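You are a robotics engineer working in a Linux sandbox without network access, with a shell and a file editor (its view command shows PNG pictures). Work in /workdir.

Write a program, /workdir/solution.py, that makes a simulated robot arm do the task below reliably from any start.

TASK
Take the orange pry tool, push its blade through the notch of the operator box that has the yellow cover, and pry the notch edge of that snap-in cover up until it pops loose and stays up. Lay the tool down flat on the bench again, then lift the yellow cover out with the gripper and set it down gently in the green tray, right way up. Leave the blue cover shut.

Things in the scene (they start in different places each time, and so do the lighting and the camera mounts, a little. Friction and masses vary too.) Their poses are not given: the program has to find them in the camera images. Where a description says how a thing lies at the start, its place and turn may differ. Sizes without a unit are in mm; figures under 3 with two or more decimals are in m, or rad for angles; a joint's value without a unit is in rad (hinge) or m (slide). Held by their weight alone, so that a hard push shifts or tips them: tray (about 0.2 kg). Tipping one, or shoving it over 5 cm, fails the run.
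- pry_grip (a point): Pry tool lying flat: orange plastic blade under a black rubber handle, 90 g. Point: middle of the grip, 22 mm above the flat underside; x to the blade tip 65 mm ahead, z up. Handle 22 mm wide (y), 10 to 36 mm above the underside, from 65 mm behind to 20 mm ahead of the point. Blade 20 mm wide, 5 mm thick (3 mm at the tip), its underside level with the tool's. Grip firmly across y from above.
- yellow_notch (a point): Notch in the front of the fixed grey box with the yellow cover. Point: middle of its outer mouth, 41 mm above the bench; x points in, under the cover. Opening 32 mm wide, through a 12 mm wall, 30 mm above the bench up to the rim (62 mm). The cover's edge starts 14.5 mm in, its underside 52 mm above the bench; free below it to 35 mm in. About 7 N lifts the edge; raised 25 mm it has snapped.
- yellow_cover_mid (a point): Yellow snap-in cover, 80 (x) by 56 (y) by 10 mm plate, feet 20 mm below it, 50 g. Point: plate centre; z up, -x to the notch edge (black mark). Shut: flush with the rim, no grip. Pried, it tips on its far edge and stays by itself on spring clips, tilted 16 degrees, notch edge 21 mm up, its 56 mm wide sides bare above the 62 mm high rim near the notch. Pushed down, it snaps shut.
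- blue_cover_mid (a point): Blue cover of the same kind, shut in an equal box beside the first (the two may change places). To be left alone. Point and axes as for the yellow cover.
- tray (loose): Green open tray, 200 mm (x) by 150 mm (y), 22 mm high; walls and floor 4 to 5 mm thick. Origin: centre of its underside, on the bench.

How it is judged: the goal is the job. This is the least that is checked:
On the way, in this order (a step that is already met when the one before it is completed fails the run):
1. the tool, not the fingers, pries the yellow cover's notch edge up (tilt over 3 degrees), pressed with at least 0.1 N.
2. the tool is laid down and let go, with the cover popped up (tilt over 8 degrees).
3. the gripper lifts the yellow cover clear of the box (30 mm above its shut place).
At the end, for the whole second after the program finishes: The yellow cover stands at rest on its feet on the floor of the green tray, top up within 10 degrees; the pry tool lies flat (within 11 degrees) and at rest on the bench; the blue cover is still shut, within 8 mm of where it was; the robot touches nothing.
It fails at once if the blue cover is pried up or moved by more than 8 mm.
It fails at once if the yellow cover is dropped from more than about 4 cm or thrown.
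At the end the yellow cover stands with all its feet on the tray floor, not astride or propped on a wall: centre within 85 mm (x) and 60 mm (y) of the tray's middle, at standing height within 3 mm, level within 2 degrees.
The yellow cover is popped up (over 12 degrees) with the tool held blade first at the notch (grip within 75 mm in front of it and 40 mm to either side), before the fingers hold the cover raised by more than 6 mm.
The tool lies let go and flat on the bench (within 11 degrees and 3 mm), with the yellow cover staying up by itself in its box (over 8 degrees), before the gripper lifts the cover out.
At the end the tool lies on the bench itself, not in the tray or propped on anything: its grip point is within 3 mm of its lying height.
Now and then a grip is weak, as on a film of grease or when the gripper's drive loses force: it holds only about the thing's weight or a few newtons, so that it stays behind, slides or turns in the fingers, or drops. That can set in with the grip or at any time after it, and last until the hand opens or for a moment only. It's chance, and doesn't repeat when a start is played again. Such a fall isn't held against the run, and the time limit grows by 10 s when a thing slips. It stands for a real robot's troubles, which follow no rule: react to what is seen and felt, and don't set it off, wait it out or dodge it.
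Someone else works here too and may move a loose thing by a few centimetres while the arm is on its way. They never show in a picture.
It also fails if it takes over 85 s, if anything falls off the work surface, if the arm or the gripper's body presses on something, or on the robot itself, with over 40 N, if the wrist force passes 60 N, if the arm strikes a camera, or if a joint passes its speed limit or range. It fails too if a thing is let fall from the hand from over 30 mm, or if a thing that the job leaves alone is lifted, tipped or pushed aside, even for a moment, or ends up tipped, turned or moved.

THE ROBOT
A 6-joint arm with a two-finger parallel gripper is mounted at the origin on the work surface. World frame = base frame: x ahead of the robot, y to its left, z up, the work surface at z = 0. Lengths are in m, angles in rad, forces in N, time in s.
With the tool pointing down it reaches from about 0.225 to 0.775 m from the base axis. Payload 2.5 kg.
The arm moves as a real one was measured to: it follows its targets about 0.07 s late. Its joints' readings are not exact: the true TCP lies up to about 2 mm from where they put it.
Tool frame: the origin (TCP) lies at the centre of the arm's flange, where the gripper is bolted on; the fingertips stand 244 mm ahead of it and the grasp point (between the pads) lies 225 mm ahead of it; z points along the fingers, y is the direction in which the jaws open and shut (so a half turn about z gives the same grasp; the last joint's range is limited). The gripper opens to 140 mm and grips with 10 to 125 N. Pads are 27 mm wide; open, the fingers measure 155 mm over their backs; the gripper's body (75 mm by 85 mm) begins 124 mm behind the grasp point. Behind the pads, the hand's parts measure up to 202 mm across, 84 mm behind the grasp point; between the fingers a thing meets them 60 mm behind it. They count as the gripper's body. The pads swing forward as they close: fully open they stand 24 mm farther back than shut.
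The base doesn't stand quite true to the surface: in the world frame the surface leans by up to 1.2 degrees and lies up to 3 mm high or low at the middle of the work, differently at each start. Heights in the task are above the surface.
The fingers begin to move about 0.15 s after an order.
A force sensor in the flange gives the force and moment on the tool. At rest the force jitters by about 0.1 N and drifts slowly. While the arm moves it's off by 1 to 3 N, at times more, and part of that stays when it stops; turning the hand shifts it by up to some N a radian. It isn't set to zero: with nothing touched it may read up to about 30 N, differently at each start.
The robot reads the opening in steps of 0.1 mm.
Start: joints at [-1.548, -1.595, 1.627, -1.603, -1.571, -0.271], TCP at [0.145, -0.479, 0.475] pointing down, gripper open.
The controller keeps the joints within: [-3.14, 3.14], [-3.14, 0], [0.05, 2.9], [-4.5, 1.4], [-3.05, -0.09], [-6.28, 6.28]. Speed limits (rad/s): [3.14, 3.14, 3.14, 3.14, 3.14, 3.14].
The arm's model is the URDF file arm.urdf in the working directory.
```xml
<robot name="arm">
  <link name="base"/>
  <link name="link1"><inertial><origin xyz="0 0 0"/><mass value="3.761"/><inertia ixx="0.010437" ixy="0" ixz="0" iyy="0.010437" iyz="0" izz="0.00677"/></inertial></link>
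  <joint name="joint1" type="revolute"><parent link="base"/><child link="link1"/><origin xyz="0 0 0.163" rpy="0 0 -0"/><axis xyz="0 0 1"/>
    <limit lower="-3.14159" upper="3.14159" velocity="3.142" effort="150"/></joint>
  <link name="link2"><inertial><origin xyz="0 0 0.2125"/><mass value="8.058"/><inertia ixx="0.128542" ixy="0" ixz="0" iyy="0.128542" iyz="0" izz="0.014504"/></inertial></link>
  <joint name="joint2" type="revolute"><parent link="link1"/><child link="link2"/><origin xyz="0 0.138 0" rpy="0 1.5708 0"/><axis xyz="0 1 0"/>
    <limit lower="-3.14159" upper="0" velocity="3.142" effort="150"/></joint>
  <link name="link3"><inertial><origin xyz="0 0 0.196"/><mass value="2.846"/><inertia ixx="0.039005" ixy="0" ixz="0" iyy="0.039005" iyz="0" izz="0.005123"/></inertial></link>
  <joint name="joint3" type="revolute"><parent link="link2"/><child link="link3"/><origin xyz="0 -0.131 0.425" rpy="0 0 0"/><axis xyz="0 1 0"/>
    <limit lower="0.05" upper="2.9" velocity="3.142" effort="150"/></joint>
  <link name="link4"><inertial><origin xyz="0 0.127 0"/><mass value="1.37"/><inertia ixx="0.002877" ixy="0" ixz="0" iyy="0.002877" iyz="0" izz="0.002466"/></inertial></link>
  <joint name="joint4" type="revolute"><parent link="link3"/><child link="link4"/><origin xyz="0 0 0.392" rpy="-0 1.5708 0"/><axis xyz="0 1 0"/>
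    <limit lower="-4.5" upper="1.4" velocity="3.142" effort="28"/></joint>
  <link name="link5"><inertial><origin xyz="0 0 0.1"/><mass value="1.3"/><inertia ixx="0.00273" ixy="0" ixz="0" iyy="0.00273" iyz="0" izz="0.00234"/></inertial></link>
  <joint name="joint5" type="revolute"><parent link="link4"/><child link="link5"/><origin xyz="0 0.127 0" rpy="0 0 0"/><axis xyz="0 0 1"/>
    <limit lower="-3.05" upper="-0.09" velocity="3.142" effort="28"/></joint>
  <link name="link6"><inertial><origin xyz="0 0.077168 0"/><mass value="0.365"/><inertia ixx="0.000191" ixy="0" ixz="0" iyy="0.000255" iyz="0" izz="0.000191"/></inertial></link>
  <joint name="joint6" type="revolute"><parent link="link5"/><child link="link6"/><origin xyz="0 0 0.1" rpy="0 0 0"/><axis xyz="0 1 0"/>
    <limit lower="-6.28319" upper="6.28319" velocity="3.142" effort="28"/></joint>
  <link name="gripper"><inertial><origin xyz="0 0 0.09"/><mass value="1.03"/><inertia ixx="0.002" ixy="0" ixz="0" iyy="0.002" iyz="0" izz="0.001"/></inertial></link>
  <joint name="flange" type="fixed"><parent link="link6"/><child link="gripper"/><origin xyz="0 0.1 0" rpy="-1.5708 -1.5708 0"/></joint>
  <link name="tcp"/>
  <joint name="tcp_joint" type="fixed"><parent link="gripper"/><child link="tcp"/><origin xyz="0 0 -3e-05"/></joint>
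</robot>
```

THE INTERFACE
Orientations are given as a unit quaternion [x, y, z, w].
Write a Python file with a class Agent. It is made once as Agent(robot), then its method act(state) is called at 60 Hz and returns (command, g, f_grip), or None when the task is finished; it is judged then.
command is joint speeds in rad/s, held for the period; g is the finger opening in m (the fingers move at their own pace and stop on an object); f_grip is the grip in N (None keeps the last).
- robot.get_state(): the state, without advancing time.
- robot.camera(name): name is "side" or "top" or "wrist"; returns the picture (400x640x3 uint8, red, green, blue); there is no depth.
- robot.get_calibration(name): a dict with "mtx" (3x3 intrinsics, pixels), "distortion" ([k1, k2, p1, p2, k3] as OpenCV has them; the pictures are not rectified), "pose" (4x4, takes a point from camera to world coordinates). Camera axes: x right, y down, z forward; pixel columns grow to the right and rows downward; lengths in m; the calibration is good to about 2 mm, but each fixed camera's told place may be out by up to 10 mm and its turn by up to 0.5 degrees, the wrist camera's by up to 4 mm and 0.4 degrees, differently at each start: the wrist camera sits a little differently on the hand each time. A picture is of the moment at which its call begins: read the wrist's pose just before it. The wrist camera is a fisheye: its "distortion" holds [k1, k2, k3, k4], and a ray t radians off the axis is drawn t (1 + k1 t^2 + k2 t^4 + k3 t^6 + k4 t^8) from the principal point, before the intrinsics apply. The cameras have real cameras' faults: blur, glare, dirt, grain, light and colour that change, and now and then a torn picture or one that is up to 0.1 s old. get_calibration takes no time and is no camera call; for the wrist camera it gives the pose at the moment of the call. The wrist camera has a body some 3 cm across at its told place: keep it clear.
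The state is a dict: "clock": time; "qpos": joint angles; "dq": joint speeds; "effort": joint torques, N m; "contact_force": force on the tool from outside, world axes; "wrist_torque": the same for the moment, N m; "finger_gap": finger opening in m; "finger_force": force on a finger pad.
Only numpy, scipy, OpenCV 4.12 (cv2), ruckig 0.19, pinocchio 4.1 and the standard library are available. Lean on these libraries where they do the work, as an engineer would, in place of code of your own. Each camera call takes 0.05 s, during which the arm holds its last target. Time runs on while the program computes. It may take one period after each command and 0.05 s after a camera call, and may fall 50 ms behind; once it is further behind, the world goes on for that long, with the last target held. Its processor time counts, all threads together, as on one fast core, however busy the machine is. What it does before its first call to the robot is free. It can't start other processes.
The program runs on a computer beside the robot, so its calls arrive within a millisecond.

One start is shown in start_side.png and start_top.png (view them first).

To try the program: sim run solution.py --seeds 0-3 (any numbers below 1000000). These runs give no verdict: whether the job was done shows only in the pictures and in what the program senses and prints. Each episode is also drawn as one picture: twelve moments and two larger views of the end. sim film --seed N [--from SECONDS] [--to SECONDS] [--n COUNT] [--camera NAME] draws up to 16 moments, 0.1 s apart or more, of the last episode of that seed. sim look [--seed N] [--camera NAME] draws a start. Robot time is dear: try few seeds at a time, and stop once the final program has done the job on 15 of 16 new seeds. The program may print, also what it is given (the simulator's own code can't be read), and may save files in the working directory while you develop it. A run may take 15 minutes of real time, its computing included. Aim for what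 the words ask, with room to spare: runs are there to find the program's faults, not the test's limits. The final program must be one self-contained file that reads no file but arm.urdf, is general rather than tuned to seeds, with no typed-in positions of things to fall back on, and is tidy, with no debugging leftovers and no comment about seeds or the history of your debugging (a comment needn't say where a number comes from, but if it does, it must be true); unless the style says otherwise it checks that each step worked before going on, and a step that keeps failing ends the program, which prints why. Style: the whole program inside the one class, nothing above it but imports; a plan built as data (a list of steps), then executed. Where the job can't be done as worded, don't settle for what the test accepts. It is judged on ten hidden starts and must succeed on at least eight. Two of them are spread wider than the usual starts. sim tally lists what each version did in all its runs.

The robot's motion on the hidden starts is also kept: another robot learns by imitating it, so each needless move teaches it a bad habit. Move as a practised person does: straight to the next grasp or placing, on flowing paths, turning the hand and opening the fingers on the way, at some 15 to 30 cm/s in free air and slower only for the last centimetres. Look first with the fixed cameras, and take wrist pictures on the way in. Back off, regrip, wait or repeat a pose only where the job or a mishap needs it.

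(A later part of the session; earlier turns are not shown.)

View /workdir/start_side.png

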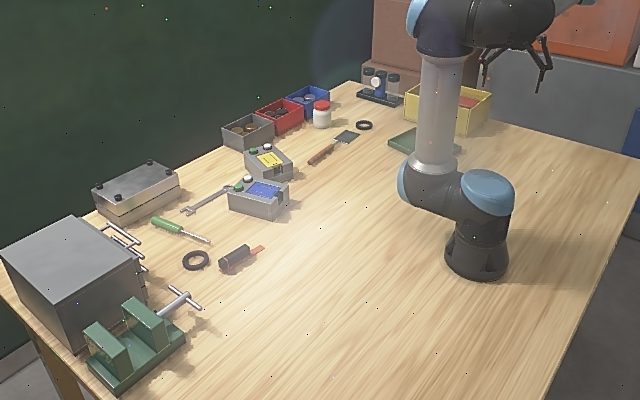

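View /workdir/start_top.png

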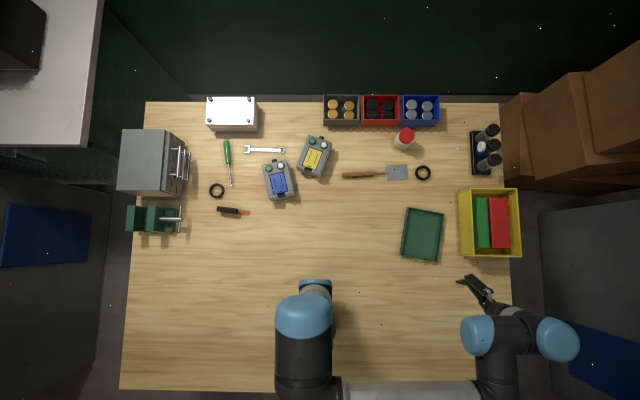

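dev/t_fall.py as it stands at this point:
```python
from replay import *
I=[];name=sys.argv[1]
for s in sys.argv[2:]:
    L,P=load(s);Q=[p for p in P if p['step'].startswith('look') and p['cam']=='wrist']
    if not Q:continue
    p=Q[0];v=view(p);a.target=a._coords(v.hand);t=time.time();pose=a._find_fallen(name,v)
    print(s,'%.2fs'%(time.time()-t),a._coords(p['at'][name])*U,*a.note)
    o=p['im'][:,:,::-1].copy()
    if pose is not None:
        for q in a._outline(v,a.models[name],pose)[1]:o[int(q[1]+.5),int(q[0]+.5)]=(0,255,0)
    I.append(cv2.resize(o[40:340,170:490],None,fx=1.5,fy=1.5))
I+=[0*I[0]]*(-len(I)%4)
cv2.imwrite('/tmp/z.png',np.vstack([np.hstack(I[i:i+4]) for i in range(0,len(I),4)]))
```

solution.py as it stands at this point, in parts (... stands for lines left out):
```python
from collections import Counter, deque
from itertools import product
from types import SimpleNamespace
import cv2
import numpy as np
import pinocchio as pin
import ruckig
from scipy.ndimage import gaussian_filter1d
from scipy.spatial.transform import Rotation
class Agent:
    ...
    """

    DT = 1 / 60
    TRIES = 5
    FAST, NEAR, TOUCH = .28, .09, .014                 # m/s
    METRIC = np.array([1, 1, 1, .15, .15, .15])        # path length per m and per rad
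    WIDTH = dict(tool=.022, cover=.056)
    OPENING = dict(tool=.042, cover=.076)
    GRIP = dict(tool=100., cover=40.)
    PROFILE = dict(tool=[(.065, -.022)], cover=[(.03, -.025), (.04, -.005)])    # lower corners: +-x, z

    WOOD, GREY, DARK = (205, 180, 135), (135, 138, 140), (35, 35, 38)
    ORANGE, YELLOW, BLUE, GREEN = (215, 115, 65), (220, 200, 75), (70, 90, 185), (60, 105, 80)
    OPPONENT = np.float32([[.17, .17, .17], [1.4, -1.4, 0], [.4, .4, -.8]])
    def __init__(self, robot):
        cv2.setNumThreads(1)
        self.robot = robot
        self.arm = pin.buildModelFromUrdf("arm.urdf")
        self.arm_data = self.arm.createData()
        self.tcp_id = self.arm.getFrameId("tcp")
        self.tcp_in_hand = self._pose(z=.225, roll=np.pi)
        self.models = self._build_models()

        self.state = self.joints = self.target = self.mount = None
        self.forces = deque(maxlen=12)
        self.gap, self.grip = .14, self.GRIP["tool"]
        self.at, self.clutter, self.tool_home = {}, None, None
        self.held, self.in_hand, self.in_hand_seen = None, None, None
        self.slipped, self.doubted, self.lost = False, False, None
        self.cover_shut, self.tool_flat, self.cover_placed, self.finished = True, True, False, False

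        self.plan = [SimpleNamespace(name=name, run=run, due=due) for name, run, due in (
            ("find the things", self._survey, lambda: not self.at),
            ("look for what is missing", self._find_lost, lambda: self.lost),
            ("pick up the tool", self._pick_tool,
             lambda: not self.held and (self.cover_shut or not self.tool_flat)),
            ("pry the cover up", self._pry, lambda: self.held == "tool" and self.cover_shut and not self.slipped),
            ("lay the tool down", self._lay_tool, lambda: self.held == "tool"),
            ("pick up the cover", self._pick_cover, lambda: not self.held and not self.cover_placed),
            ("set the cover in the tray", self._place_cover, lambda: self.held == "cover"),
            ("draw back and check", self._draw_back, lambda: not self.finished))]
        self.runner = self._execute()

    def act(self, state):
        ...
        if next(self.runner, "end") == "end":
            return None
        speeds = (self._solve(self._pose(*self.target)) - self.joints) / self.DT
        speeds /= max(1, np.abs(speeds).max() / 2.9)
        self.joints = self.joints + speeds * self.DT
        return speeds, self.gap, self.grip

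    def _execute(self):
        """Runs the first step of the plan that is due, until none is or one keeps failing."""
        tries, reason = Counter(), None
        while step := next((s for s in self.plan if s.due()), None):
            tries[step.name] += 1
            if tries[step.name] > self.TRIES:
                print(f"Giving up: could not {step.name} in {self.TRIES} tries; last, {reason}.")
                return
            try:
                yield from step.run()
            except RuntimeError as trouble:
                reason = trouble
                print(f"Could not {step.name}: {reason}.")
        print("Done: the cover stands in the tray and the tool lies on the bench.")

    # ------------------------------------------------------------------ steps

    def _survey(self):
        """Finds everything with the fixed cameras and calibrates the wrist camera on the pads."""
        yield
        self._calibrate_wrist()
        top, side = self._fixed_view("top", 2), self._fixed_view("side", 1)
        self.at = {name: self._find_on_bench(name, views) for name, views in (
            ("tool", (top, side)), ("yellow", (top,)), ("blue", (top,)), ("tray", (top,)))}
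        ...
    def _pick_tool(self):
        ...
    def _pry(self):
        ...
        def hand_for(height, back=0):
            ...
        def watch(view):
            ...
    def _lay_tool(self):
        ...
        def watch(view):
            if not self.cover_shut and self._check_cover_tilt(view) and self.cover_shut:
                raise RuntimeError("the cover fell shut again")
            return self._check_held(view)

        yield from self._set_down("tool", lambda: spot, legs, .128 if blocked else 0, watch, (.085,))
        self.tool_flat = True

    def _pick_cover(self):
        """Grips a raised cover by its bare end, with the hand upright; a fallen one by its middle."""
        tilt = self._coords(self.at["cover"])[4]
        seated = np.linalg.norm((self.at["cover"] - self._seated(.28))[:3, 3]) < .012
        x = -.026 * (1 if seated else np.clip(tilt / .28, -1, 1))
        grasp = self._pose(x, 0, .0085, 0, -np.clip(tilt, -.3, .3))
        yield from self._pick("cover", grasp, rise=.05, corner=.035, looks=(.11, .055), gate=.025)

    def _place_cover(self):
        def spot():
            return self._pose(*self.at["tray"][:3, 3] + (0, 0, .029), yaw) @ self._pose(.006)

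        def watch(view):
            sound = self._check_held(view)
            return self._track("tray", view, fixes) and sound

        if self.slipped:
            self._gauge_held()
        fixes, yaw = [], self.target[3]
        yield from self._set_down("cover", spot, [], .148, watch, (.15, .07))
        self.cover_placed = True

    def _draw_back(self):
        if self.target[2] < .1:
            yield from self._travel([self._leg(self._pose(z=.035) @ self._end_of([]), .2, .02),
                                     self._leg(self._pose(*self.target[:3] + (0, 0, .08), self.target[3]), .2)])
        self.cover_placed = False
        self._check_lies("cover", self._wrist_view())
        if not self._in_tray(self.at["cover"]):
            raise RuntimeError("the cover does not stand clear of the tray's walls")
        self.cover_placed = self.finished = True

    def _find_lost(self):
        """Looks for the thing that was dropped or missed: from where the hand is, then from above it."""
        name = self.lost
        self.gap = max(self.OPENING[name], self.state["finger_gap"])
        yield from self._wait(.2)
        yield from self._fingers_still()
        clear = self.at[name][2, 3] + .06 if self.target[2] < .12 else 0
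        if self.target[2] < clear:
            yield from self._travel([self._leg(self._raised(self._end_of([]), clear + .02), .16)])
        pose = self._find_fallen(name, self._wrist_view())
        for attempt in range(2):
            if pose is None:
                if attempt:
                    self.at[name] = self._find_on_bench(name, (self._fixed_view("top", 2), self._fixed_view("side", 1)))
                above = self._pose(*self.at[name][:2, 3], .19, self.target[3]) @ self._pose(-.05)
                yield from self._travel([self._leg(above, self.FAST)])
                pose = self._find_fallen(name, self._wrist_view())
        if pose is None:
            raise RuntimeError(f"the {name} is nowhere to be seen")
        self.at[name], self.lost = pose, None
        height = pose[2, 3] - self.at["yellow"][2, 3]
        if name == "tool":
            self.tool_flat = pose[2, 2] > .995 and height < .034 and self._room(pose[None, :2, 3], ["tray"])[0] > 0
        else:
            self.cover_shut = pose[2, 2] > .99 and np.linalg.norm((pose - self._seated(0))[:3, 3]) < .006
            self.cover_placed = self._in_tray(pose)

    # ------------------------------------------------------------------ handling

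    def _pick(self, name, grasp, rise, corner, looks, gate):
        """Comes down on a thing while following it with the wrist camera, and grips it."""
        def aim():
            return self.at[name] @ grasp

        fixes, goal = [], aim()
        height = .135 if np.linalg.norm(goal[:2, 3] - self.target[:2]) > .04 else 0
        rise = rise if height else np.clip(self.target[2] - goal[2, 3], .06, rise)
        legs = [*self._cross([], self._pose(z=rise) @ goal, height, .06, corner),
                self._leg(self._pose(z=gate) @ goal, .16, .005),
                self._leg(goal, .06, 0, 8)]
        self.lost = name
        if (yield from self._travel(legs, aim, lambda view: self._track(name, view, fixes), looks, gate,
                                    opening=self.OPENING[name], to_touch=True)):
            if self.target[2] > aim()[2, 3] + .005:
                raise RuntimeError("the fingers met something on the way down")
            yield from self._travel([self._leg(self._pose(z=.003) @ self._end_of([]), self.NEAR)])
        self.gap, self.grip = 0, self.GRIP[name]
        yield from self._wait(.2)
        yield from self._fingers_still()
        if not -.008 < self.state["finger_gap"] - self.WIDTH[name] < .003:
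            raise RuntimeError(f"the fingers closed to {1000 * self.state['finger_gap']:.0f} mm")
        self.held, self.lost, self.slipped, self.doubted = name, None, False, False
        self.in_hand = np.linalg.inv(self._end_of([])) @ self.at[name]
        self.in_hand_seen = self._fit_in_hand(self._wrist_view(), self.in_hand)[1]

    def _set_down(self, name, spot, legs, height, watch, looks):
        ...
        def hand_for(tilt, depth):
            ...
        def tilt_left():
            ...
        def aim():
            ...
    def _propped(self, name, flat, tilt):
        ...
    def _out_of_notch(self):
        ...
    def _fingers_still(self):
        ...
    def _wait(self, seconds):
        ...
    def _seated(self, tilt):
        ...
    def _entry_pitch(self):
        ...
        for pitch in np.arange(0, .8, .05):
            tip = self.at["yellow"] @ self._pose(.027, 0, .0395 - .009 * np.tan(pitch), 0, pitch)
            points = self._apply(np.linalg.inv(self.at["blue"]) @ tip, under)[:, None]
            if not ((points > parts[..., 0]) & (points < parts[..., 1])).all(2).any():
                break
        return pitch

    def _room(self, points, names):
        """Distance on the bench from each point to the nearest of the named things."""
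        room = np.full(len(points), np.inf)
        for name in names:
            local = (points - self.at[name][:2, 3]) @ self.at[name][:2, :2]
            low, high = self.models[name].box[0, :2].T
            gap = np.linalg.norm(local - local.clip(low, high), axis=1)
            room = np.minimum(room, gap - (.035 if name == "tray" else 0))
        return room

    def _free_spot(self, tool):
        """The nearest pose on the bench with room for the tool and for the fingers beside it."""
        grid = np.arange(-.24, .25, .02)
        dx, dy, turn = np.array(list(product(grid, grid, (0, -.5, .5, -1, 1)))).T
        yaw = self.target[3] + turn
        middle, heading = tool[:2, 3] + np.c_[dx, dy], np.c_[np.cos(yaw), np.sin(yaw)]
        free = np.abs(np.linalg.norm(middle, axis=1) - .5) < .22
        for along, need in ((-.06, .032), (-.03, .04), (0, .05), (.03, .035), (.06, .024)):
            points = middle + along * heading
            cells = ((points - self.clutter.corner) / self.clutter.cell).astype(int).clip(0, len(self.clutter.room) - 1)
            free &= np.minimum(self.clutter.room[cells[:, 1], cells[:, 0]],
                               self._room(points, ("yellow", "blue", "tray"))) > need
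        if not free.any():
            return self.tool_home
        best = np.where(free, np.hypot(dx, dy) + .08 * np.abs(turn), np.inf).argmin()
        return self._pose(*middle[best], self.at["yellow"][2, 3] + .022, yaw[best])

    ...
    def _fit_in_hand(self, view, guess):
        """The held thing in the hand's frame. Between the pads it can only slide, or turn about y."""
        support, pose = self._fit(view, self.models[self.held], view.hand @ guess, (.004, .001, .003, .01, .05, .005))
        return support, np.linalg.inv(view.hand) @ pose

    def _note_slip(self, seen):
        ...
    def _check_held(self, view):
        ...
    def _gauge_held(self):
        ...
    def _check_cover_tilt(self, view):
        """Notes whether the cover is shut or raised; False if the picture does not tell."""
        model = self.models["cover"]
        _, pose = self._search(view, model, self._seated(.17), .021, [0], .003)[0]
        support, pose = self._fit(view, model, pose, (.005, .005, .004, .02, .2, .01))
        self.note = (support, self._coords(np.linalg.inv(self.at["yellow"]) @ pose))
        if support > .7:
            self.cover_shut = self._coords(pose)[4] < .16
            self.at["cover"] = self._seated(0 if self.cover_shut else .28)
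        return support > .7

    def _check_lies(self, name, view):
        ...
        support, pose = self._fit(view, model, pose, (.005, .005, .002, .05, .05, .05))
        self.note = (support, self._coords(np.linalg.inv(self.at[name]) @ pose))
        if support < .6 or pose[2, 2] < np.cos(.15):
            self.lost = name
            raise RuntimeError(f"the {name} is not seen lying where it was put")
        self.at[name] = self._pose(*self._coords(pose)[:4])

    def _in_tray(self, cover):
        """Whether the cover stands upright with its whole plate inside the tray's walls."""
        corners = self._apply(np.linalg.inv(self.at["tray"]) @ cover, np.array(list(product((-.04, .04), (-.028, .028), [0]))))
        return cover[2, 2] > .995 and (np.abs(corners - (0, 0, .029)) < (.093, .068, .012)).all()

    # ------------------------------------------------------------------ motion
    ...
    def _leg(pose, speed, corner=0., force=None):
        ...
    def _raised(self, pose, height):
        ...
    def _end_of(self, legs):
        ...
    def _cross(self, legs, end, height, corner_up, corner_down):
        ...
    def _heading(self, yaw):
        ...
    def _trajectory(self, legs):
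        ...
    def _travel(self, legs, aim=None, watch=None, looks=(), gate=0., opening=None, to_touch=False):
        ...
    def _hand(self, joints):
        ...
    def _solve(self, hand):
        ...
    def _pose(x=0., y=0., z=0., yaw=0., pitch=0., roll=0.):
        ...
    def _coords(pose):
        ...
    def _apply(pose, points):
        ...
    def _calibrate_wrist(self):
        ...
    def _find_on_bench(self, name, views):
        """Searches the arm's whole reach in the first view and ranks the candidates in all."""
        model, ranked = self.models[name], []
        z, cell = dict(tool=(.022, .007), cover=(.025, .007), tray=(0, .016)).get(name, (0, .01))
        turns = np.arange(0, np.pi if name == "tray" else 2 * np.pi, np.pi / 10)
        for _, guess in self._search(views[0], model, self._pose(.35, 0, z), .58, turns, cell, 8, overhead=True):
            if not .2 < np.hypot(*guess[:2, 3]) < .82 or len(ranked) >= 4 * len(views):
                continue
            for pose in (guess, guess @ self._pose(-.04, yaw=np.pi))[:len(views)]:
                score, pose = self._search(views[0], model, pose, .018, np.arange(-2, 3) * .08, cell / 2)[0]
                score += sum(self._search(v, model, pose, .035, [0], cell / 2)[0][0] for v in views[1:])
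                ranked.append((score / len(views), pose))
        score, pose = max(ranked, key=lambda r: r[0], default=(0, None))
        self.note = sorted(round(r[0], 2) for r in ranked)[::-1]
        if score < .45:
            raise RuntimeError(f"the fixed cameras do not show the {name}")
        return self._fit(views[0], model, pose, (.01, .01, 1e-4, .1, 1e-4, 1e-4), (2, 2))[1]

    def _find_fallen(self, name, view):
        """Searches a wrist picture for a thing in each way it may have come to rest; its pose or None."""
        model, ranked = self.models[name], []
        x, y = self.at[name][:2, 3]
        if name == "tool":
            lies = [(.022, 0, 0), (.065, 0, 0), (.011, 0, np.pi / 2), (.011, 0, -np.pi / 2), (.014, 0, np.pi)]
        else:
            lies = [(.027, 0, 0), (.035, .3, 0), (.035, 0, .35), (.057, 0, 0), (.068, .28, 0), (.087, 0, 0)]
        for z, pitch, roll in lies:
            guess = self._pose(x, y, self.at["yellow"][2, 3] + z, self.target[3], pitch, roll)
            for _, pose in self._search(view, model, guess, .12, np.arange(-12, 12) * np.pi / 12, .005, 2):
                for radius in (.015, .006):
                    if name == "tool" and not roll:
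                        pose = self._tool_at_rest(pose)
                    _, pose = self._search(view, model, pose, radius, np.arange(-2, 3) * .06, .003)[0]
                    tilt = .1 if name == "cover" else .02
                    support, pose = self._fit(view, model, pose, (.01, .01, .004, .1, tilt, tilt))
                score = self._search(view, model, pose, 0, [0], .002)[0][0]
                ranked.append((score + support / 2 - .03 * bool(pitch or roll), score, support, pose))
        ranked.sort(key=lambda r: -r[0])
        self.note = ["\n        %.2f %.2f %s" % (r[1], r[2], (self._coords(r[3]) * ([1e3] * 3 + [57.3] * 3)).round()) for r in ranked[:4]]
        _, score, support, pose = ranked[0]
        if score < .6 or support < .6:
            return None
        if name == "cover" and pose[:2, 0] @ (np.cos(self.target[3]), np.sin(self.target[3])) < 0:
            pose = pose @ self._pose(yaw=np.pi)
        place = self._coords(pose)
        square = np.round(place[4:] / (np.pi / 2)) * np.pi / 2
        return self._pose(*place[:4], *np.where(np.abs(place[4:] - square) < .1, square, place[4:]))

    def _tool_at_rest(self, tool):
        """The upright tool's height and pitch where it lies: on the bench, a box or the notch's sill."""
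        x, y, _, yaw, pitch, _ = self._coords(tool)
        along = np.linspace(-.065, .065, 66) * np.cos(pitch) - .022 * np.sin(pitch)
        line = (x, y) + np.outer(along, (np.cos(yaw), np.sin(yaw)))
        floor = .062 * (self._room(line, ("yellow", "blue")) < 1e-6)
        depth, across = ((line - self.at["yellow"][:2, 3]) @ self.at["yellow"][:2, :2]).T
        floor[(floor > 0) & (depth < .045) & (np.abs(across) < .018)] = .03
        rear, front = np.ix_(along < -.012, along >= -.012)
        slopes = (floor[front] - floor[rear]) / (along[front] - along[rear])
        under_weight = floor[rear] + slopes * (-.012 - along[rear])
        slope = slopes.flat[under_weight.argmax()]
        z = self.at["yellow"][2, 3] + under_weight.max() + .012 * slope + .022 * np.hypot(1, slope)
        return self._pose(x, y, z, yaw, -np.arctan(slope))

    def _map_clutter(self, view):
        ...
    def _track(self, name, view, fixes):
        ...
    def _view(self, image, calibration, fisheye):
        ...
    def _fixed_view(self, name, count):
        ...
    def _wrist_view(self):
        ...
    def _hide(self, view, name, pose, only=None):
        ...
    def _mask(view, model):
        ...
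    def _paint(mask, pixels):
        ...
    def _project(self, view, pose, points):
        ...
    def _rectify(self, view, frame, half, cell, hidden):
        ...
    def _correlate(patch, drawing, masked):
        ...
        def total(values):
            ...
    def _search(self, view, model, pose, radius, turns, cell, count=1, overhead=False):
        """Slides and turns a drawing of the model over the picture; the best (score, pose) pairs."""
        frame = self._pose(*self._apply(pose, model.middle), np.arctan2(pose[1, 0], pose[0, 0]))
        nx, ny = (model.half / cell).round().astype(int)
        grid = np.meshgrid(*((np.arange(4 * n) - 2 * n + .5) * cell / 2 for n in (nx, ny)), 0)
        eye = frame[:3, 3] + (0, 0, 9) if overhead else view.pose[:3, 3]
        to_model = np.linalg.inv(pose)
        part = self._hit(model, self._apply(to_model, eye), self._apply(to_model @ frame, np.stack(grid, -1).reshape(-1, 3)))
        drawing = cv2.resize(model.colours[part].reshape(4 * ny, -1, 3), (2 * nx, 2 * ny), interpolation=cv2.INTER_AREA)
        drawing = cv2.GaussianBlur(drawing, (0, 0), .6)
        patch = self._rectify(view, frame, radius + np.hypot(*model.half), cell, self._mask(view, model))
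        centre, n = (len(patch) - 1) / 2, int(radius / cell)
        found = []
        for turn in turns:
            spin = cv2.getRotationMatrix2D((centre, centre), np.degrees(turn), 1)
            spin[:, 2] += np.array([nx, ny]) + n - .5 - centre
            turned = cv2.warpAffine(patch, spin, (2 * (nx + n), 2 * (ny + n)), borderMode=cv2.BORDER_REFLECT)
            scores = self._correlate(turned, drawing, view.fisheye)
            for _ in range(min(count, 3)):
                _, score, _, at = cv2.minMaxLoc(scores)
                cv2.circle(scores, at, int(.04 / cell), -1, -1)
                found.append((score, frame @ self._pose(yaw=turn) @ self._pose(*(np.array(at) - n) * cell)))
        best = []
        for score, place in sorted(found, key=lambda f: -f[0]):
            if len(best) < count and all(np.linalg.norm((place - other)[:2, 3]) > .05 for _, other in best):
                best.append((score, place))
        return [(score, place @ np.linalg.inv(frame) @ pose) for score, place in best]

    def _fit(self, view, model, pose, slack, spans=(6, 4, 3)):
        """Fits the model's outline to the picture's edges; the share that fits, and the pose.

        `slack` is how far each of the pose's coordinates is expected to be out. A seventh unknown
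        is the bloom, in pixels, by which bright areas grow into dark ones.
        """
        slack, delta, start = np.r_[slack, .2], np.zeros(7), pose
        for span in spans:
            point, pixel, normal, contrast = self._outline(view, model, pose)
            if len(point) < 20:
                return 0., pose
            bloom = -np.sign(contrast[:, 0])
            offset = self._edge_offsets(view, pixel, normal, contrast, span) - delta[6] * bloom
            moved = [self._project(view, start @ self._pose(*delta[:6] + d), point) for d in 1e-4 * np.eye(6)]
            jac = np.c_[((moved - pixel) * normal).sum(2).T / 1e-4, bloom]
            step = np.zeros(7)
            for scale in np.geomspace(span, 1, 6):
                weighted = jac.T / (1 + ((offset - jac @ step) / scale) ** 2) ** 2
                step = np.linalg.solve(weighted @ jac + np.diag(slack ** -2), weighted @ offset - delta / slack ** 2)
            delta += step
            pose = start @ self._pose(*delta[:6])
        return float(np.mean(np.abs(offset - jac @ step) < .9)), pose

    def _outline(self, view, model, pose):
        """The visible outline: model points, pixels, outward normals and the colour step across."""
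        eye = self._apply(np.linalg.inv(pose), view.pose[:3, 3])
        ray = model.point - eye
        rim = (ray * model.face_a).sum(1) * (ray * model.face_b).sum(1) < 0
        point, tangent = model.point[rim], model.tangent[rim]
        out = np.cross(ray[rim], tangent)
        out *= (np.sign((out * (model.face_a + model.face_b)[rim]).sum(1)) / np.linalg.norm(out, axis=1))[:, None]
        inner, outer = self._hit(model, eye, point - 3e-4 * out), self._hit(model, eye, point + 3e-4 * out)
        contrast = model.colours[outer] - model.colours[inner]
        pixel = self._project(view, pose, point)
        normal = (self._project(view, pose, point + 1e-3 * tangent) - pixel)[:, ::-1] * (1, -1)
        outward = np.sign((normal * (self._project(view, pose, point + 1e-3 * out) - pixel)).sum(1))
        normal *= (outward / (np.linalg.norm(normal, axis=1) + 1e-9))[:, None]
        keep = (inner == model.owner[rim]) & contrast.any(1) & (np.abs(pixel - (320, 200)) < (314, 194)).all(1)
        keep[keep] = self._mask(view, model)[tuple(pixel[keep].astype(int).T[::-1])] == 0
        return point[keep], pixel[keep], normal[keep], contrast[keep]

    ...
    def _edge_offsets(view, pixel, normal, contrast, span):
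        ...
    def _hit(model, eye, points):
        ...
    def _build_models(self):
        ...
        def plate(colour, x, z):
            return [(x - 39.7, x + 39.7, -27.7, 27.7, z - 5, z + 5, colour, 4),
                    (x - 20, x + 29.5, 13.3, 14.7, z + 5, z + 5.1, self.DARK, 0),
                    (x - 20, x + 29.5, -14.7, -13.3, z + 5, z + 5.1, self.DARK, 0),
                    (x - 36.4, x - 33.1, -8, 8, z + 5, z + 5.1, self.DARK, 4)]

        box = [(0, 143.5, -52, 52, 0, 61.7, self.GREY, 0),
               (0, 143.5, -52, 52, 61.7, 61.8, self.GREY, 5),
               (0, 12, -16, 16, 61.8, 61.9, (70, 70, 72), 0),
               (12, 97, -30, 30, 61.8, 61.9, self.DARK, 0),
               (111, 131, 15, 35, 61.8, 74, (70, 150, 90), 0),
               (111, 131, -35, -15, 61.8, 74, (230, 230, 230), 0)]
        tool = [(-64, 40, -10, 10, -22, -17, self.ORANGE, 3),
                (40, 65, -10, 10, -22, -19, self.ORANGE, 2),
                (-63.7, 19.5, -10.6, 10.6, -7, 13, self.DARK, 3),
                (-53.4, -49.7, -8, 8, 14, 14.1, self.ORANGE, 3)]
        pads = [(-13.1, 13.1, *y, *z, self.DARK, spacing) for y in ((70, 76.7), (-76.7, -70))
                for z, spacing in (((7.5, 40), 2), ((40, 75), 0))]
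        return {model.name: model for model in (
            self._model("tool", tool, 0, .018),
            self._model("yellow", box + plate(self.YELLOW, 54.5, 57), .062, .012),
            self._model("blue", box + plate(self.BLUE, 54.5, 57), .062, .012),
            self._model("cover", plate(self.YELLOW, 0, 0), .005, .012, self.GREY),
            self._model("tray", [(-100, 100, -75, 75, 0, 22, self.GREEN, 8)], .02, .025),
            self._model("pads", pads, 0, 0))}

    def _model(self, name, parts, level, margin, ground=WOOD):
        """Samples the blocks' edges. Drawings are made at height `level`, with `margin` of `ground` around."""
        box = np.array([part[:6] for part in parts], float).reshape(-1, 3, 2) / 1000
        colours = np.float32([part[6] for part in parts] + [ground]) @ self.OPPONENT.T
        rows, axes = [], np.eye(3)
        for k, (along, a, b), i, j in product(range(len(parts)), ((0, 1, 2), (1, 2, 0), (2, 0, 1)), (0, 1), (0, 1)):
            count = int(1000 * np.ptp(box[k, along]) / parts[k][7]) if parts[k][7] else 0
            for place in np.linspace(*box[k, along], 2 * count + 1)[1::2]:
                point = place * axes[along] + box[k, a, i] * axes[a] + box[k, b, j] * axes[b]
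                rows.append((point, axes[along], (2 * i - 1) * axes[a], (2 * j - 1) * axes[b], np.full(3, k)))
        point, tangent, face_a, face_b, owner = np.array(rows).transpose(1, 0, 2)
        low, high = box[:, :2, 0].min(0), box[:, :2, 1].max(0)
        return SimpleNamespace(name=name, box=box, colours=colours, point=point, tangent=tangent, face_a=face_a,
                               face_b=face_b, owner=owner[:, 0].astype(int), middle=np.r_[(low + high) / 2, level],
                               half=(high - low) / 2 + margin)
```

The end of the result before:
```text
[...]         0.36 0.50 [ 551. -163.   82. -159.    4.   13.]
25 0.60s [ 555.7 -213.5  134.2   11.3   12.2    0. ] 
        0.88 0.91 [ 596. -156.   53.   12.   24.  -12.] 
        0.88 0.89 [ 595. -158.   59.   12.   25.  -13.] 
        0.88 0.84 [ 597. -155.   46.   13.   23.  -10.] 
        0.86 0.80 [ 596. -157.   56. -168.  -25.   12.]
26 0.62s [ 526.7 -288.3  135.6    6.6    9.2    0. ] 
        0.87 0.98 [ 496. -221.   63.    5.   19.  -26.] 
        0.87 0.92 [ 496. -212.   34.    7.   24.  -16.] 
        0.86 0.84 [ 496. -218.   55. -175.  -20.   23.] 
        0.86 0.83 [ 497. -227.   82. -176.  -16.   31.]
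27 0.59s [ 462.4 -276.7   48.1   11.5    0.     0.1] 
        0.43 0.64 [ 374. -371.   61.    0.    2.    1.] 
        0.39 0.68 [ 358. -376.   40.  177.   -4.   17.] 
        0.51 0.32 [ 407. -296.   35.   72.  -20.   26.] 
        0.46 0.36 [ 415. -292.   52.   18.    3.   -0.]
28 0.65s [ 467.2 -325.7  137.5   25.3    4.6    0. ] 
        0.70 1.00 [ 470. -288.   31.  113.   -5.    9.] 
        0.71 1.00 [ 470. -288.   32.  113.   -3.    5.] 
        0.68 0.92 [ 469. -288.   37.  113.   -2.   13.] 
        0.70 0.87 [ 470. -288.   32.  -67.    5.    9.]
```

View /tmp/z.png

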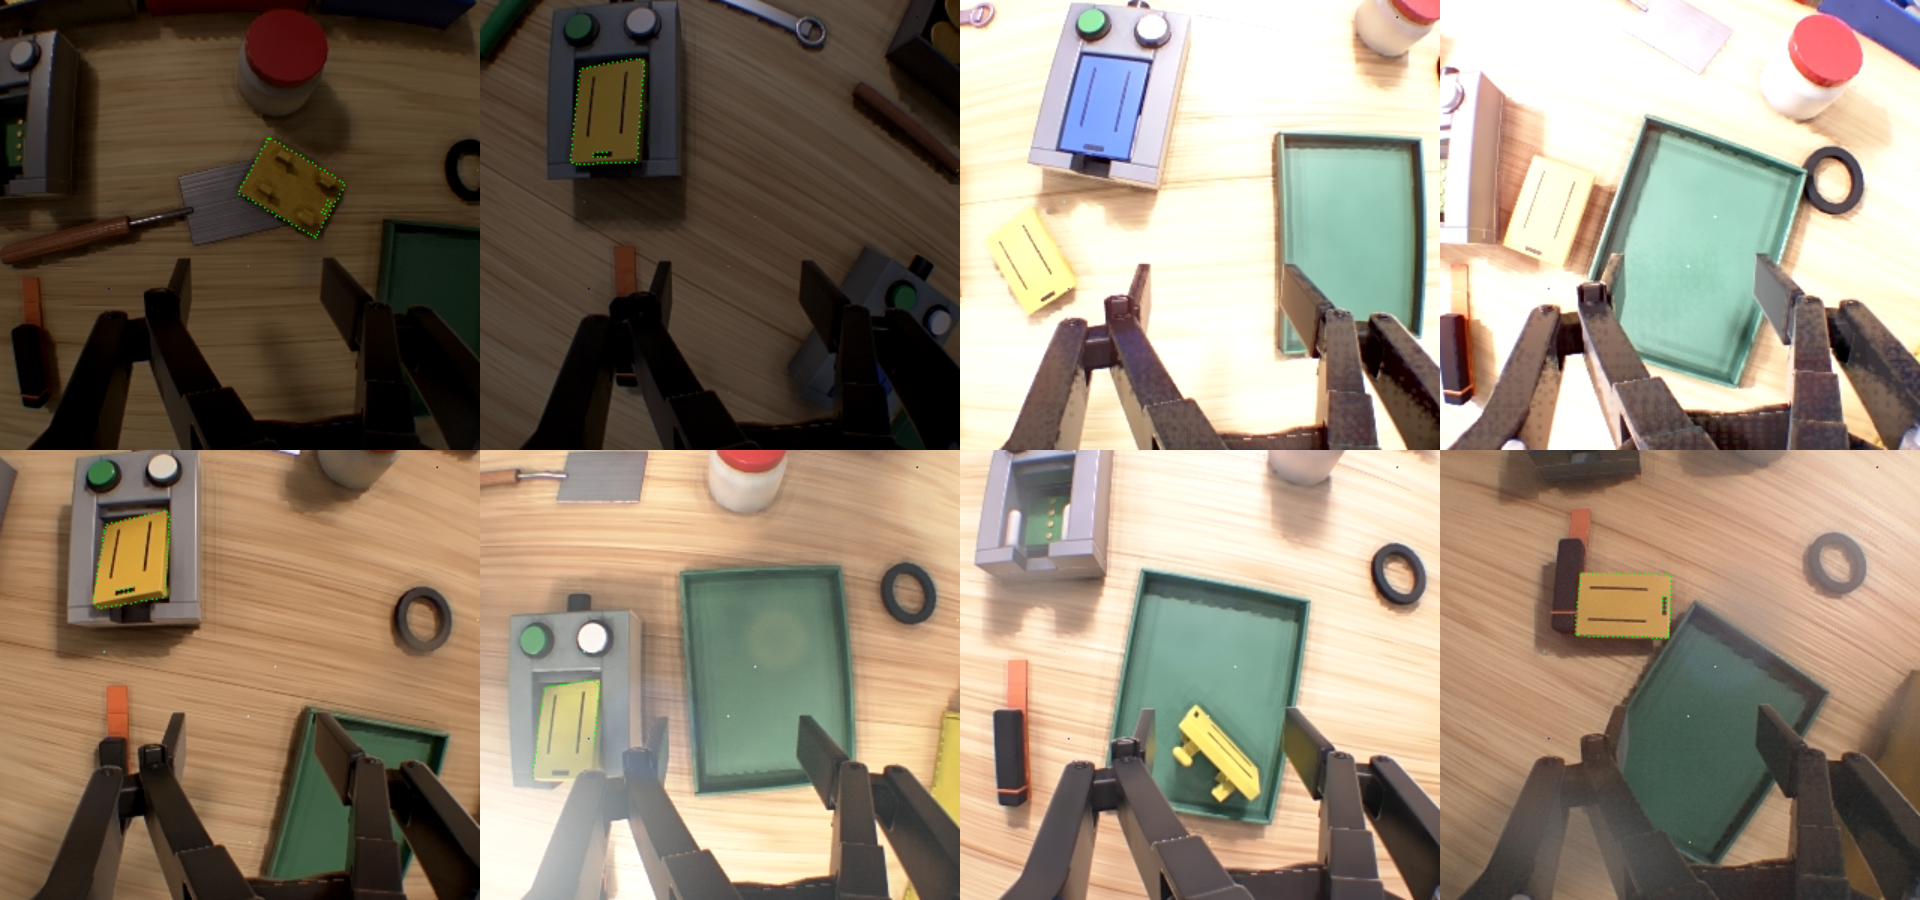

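```bash
cd /workdir; python3 - <<'E'
exec(open('dev/ed.py').read())
import re
rep("OPENING = dict(tool=.042, cover=.076)","OPENING = dict(tool=.04, cover=.071)")
between("    def _execute(self):","    # ------------------------------------------------------------------ steps",'''    def _execute(self):
        """Runs the first step of the plan that is due, until none is or one keeps failing."""
        reason = None
        while step := next((s for s in self.plan if s.due()), None):
            self.tries[step.run] += 1
            if self.tries[step.run] > self.TRIES:
                print(f"Giving up: {self.TRIES} tries to {step.name} were not enough; last, {reason}.")
                return
            if overturned := [name for name, pose in self.at.items() if pose[2, 2] < .5]:
                print(f"Giving up: the {overturned[0]} has fallen over, and this program cannot right it.")
                return
            try:
                yield from step.run()
            except RuntimeError as trouble:
                reason = trouble
                print(f"Could not {step.name}: {reason}.")
        print("Done: the cover stands in the tray and the tool lies on the bench.")

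''')
rep("self.tries[step.run] += 1\n            if self.tries[step.run]","tries[step.name] += 1\n            if tries[step.name]")
rep("        reason = None\n        while step","        tries, reason = Counter(), None\n        while step")
rep("self.slipped, self.doubted, self.lost = False, False, None","self.slipped, self.doubted = False, False\n        self.lost, self.fallen, self.searches = None, None, 0")
between("    def _pick_cover(self):","    def _place_cover",'''    def _pick_cover(self):
        """Grips the cover by its higher end, or where else the fingertips find most room."""
        cover = self.at["cover"]
        _, _, _, yaw, tilt, roll = self._coords(cover)
        tips = np.array(list(product((-.014, 0, .014), (-.043, -.03, .03, .043), [-.017])))
        choices = []
        for x in (-.026, 0, .026):
            hand = self._pose(*self._apply(cover, np.array([x, 0, .0085])), yaw,
                              tilt - np.clip(tilt, -.3, .3), np.clip(roll, -.15, .15))
            points = self._apply(hand, tips)
            rise = max(0, (self._floor(points[:, :2], ("tool", "tray")) + .003 - points[:, 2]).max())
            choices.append((rise + .02 * abs(x) + .5 * x * np.sin(tilt), self._pose(z=rise) @ hand))
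        grasp = np.linalg.inv(cover) @ min(choices, key=lambda c: c[0])[1]
        yield from self._pick("cover", grasp, rise=.05, corner=.035, looks=(.11, .055), gate=.025)

''')
rep('''            raise RuntimeError("the cover does not stand clear''','''            self.lost = "cover"
            raise RuntimeError("the cover does not stand clear''')
between("    def _find_lost(self):","        height = pose[2, 3] - self.at",'''    def _find_lost(self):
        """Looks for the thing that was dropped or missed, from where the hand is and if need be from above.

        A cover that is not back in its seat may lie at any height and tilt, which takes two views to tell.
        """
        name = self.lost
        self.searches += 1
        self.gap = max(self.OPENING[name], self.state["finger_gap"])
        yield from self._wait(.2)
        yield from self._fingers_still()
        if self.target[2] < .12:
            yield from self._travel([self._leg(self._raised(self._end_of([]), .13), .16)])
        views = [self._wrist_view()]
        pose = self._find_fallen(name, views)
        if pose is None or name == "cover" and not self._in_seat(pose, .28):
            if pose is not None:
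                self.at[name] = pose
            elif self.searches > 1:
                self.at[name] = self._find_on_bench(name, (self._fixed_view("top", 2), self._fixed_view("side", 1)))
            side = np.copysign(.03, (np.linalg.inv(views[0].hand) @ self.at[name])[1, 3])
            above = self._pose(*self.at[name][:2, 3], .16, self.target[3]) @ self._pose(-.035, side)
            yield from self._travel([self._leg(above, self.FAST)])
            yield from self._wait(.1)
            pose = self._find_fallen(name, [*views[pose is None:], self._wrist_view()])
        if pose is None:
            raise RuntimeError(f"the {name} is nowhere to be seen")
        self.at[name], self.lost, self.fallen, self.searches = pose, None, name, 0
''')
rep('''self._room(pose[None, :2, 3], ["tray"])[0] > 0''','''self._room(pose[None, :2, 3], ["tray"])[0] > 0''')
rep("self.cover_shut = pose[2, 2] > .99 and np.linalg.norm((pose - self._seated(0))[:3, 3]) < .006\n            self.cover_placed = self._in_tray(pose)",
    "self.cover_shut, self.cover_placed = self._in_seat(pose, 0), self._in_tray(pose)\n            if self._in_seat(pose, .28):\n                self.at[name] = self._seated(.28)")
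rep('''    def _in_tray(self''','''    def _in_seat(self, cover, tilt):
        """Whether the cover sits squarely in its box at this tilt."""
        error = self._coords(np.linalg.inv(self._seated(tilt)) @ cover)
        return (np.abs(error) < (.004, .004, .005, .05, .11, .08)).all()

    def _in_tray(self''')
rep('''                self._leg(self._pose(z=gate) @ goal, .16, .005),
                self._leg(goal, .06, 0, 8)]''','''                self._leg(self._pose(z=gate) @ goal, .16, .005),
                self._leg(self._pose(z=.006) @ goal, .03 if self.fallen == name else .07, 0, 8),
                self._leg(goal, .03, 0, 6)]''')
rep('''    def _room(self, points, names):''','''    def _floor(self, points, others=()):
        """Height of whatever is at each point of the bench: a box, or one of the `others`."""
        tops = dict(yellow=.062, blue=.062, tool=.036, tray=.022)
        floor = np.zeros(len(points))
        for name in ("yellow", "blue", *others):
            on_top = self._room(points, [name]) < 1e-6
            if name == "tray":
                on_top &= (np.abs((points - self.at[name][:2, 3]) @ self.at[name][:2, :2]) > (.092, .067)).any(1)
            floor = np.maximum(floor, on_top * tops[name])
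        return floor + self.at["yellow"][2, 3]

    def _room(self, points, names):''')
rep('''            gap = np.linalg.norm(local - local.clip(low, high), axis=1)
            room = np.minimum(room, gap - (.035 if name == "tray" else 0))''','''            room = np.minimum(room, np.linalg.norm(local - local.clip(low, high), axis=1))''')
rep('''            free &= np.minimum(self.clutter.room[cells[:, 1], cells[:, 0]],
                               self._room(points, ("yellow", "blue", "tray"))) > need''','''            free &= self.clutter.room[cells[:, 1], cells[:, 0]] > need
            free &= (self._room(points, ("yellow", "blue")) > need) & (self._room(points, ["tray"]) > need + .035)''')
rep('''        floor = .062 * (self._room(line, ("yellow", "blue")) < 1e-6)
''','''        bench = self.at["yellow"][2, 3]
        floor = self._floor(line) - bench
''')
rep('''z = self.at["yellow"][2, 3] + under_weight''','''z = bench + under_weight''')
between("    def _find_fallen(","        ranked.sort(",'''    def _find_fallen(self, name, views):
        """Searches wrist pictures for a thing in each way it may have come to rest; its pose or None."""
        model, ranked, view = self.models[name], [], views[-1]
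        x, y = self.at[name][:2, 3]
        if name == "tool":
            lies = [(.022, 0, 0), (.065, 0, 0), (.011, 0, np.pi / 2), (.011, 0, -np.pi / 2), (.014, 0, np.pi)]
            slack = (.01, .01, .004, .1, .02, .02)
        else:
            lies = [(.027, 0, 0), (.045, 0, 0), (.067, .28, 0), (.087, 0, 0), (.007, 0, np.pi)]
            slack = (.01, .01, .004 * len(views), .1, .1 * len(views), .1 * len(views))
        for z, pitch, roll in lies:
            guess = self._pose(x, y, self.at["yellow"][2, 3] + z, self.target[3], pitch, roll)
            for _, pose in self._search(view, model, guess, .12, np.arange(-12, 12) * np.pi / 12, .005, 2):
                for radius in (.015, .006):
                    if name == "tool" and not roll:
                        pose = self._tool_at_rest(pose)
                    _, pose = self._search(view, model, pose, radius, np.arange(-2, 3) * .06, .003)[0]
                    support, pose = self._fit(views, model, pose, slack, (8, 5, 3))
                score = np.mean([self._search(v, model, pose, 0, [0], .002)[0][0] for v in views])
                ranked.append((score + support / 2 - .02 * bool(roll), score, support, pose))
''')
rep("if score < .6 or support < .6:","if score < .55 or support < .6:")
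rep('''        if name == "cover" and pose[:2, 0] @ (np.cos(self.target[3]), np.sin(self.target[3])) < 0:''','''        if name == "cover" and pose[:2, 0] @ self.at["yellow"][:2, 0] < 0:''')
# several views in one fit
between("    def _fit(self","    def _outline(",'''    def _fit(self, views, model, pose, slack, spans=(6, 4, 3)):
        """Fits the model's outline to the pictures' edges; the share that fits, and the pose.

        `slack` is how far each of the pose's coordinates is expected to be out. A seventh unknown
        is the bloom, in pixels, by which bright areas grow into dark ones.
        """
        slack, delta, start = np.r_[slack, .2], np.zeros(7), pose
        for span in spans:
            offset, jac = np.zeros(0), np.zeros((0, 7))
            for view in views:
                point, pixel, normal, contrast = self._outline(view, model, pose)
                if len(point) < 20:
                    return 0., pose
                bloom = -np.sign(contrast[:, 0])
                moved = [self._project(view, start @ self._pose(*delta[:6] + d), point) for d in 1e-4 * np.eye(6)]
                offset = np.r_[offset, self._edge_offsets(view, pixel, normal, contrast, span) - delta[6] * bloom]
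                jac = np.r_[jac, np.c_[((moved - pixel) * normal).sum(2).T / 1e-4, bloom]]
            step = np.zeros(7)
            for scale in np.geomspace(span, 1, 6):
                weighted = jac.T / (1 + ((offset - jac @ step) / scale) ** 2) ** 2
                step = np.linalg.solve(weighted @ jac + np.diag(slack ** -2), weighted @ offset - delta / slack ** 2)
            delta += step
            pose = start @ self._pose(*delta[:6])
        return float(np.mean(np.abs(offset - jac @ step) < .9)), pose

''')
s=s.replace("self._fit(view, ","self._fit([view], ").replace("self._fit(views[0], ","self._fit(views[:1], ")
# drawings on each ground
between("        drawing = cv2.resize(model.colours[part]","        patch = self._rectify(view, frame",'''        drawings = []
        for ground in model.grounds:
            drawing = np.where(part[:, None] < 0, ground, model.colours[part]).reshape(4 * ny, -1, 3)
            drawing = cv2.resize(drawing, (2 * nx, 2 * ny), interpolation=cv2.INTER_AREA)
            drawings.append(cv2.GaussianBlur(drawing, (0, 0), .6))
''')
rep("scores = self._correlate(turned, drawing, view.fisheye)","scores = np.max([self._correlate(turned, drawing, view.fisheye) for drawing in drawings], axis=0)")
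rep(".005, .012, self.GREY)",".005, .012, (self.GREY, self.WOOD))");rep("margin, ground=WOOD):","margin, grounds=(WOOD,)):")
rep("with `margin` of `ground` around","with a `margin` of ground around")
rep("[part[6] for part in parts] + [ground]) @ self.OPPONENT.T","[part[6] for part in parts] + [grounds[0]]) @ self.OPPONENT.T")
rep("half=(high - low) / 2 + margin)","half=(high - low) / 2 + margin, grounds=np.float32(grounds) @ self.OPPONENT.T)")
save()
E
sed -i 's/a._find_fallen(name,v)/a._find_fallen(name,[v])/' dev/t_fall.py; python3 dev/t_fall.py cover $(seq 21 28); python3 dev/t_fall.py tool 13 14 17 | grep -A1 s
```

```text
21 1.28s [ 651.6 -207.   135.2   -1.3    9.9    0. ] 
        0.76 1.00 [ 660. -308.    9.   59.   -0.  179.] 
        0.74 0.89 [ 660. -308.   11.   59.   -1.   -2.] 
        0.72 0.86 [ 660. -307.   16.   60.   -6.   -4.] 
        0.58 0.68 [ 660. -303.   70.   58.   31.   -3.]
22 1.21s [633.4 105.4 133.5  29.9  13.9   0. ] 
        0.89 0.92 [646. 171.  57.  27.   6. -20.] 
        0.89 0.92 [646. 172.  55.  27.   6. -20.] 
        0.87 0.82 [ 646.  170.   60. -153.   -7.   21.] 
        0.85 0.59 [645. 176.  37.  27.   1.  -9.]
23 1.53s [488.2 -96.8 136.2  -3.9   7.6   0. ] 
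        0.62 0.85 [475. -10.  43.  31.   9.   3.] 
        0.60 0.86 [474.  -7.  36.  31.   7.   7.] 
        0.64 0.74 [476. -14.  56.  33.  14.  -4.] 
        0.63 0.71 [474. -24.  77.  31.  10. -15.]
24 1.30s [ 538.9 -248.6  137.6   22.8    3.3    0. ] 
        0.34 0.61 [ 570. -146.   59.   35.   25.   23.] 
        0.36 0.53 [ 551. -163.   84. -158.    2.   14.] 
        0.34 0.46 [ 565. -135.   46.   -1.  -14.    4.] 
        0.31 0.43 [ 404. -179.   30.  -84.   -2.   -3.]
25 1.31s [ 555.7 -213.5  134.2   11.3   12.2    0. ] 
        0.88 0.91 [ 596. -157.   55.   12.   25.  -12.] 
        0.88 0.89 [ 595. -158.   59.   12.   25.  -13.] 
        0.87 0.84 [ 594. -160.   66.   12.   26.  -15.] 
        0.88 0.82 [ 597. -155.   46.   13.   23.  -10.]
26 1.14s [ 526.7 -288.3  135.6    6.6    9.2    0. ] 
        0.87 0.98 [ 496. -221.   63.    5.   19.  -25.] 
        0.86 0.84 [ 496. -215.   44. -174.  -22.   20.] 
        0.86 0.83 [ 497. -227.   82. -176.  -16.   31.] 
        0.85 0.81 [ 496. -210.   29. -173.  -24.   15.]
27 1.18s [ 462.4 -276.7   48.1   11.5    0.     0.1] 
        0.46 0.62 [ 404. -287.    4. -125.   10. -176.] 
        0.40 0.67 [ 360. -375.   49.    1.   -2.   -1.] 
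        0.37 0.73 [ 345. -334.   70.   99.   14.    2.] 
        0.47 0.36 [ 412. -289.   44.   30.    0.    0.]
28 1.21s [ 467.2 -325.7  137.5   25.3    4.6    0. ] 
        0.70 1.00 [ 470. -288.   31.  113.   -5.    9.] 
        0.72 1.00 [ 471. -287.   27.  -67.    5.  172.] 
        0.69 1.00 [ 470. -288.   33.  113.   -4.   10.] 
        0.71 0.83 [ 468. -289.   40.  112.    6.   -2.]
13 0.71s [447.8 311.6 119.  130.4   0.   -0.1] 
        0.91 0.92 [443. 322.  24. 141.  -0.  -0.] 
--
14 0.72s [433.8   0.2 119.   25.   -0.   -0. ] 
        0.93 0.92 [438.  75.  20.  45.  -0.  -1.] 
--
17 0.89s [371.9  59.2 119.   24.8  -0.   -0. ] 
        0.80 0.87 [396. 135.  25.  55.  -1.  -0.]
```

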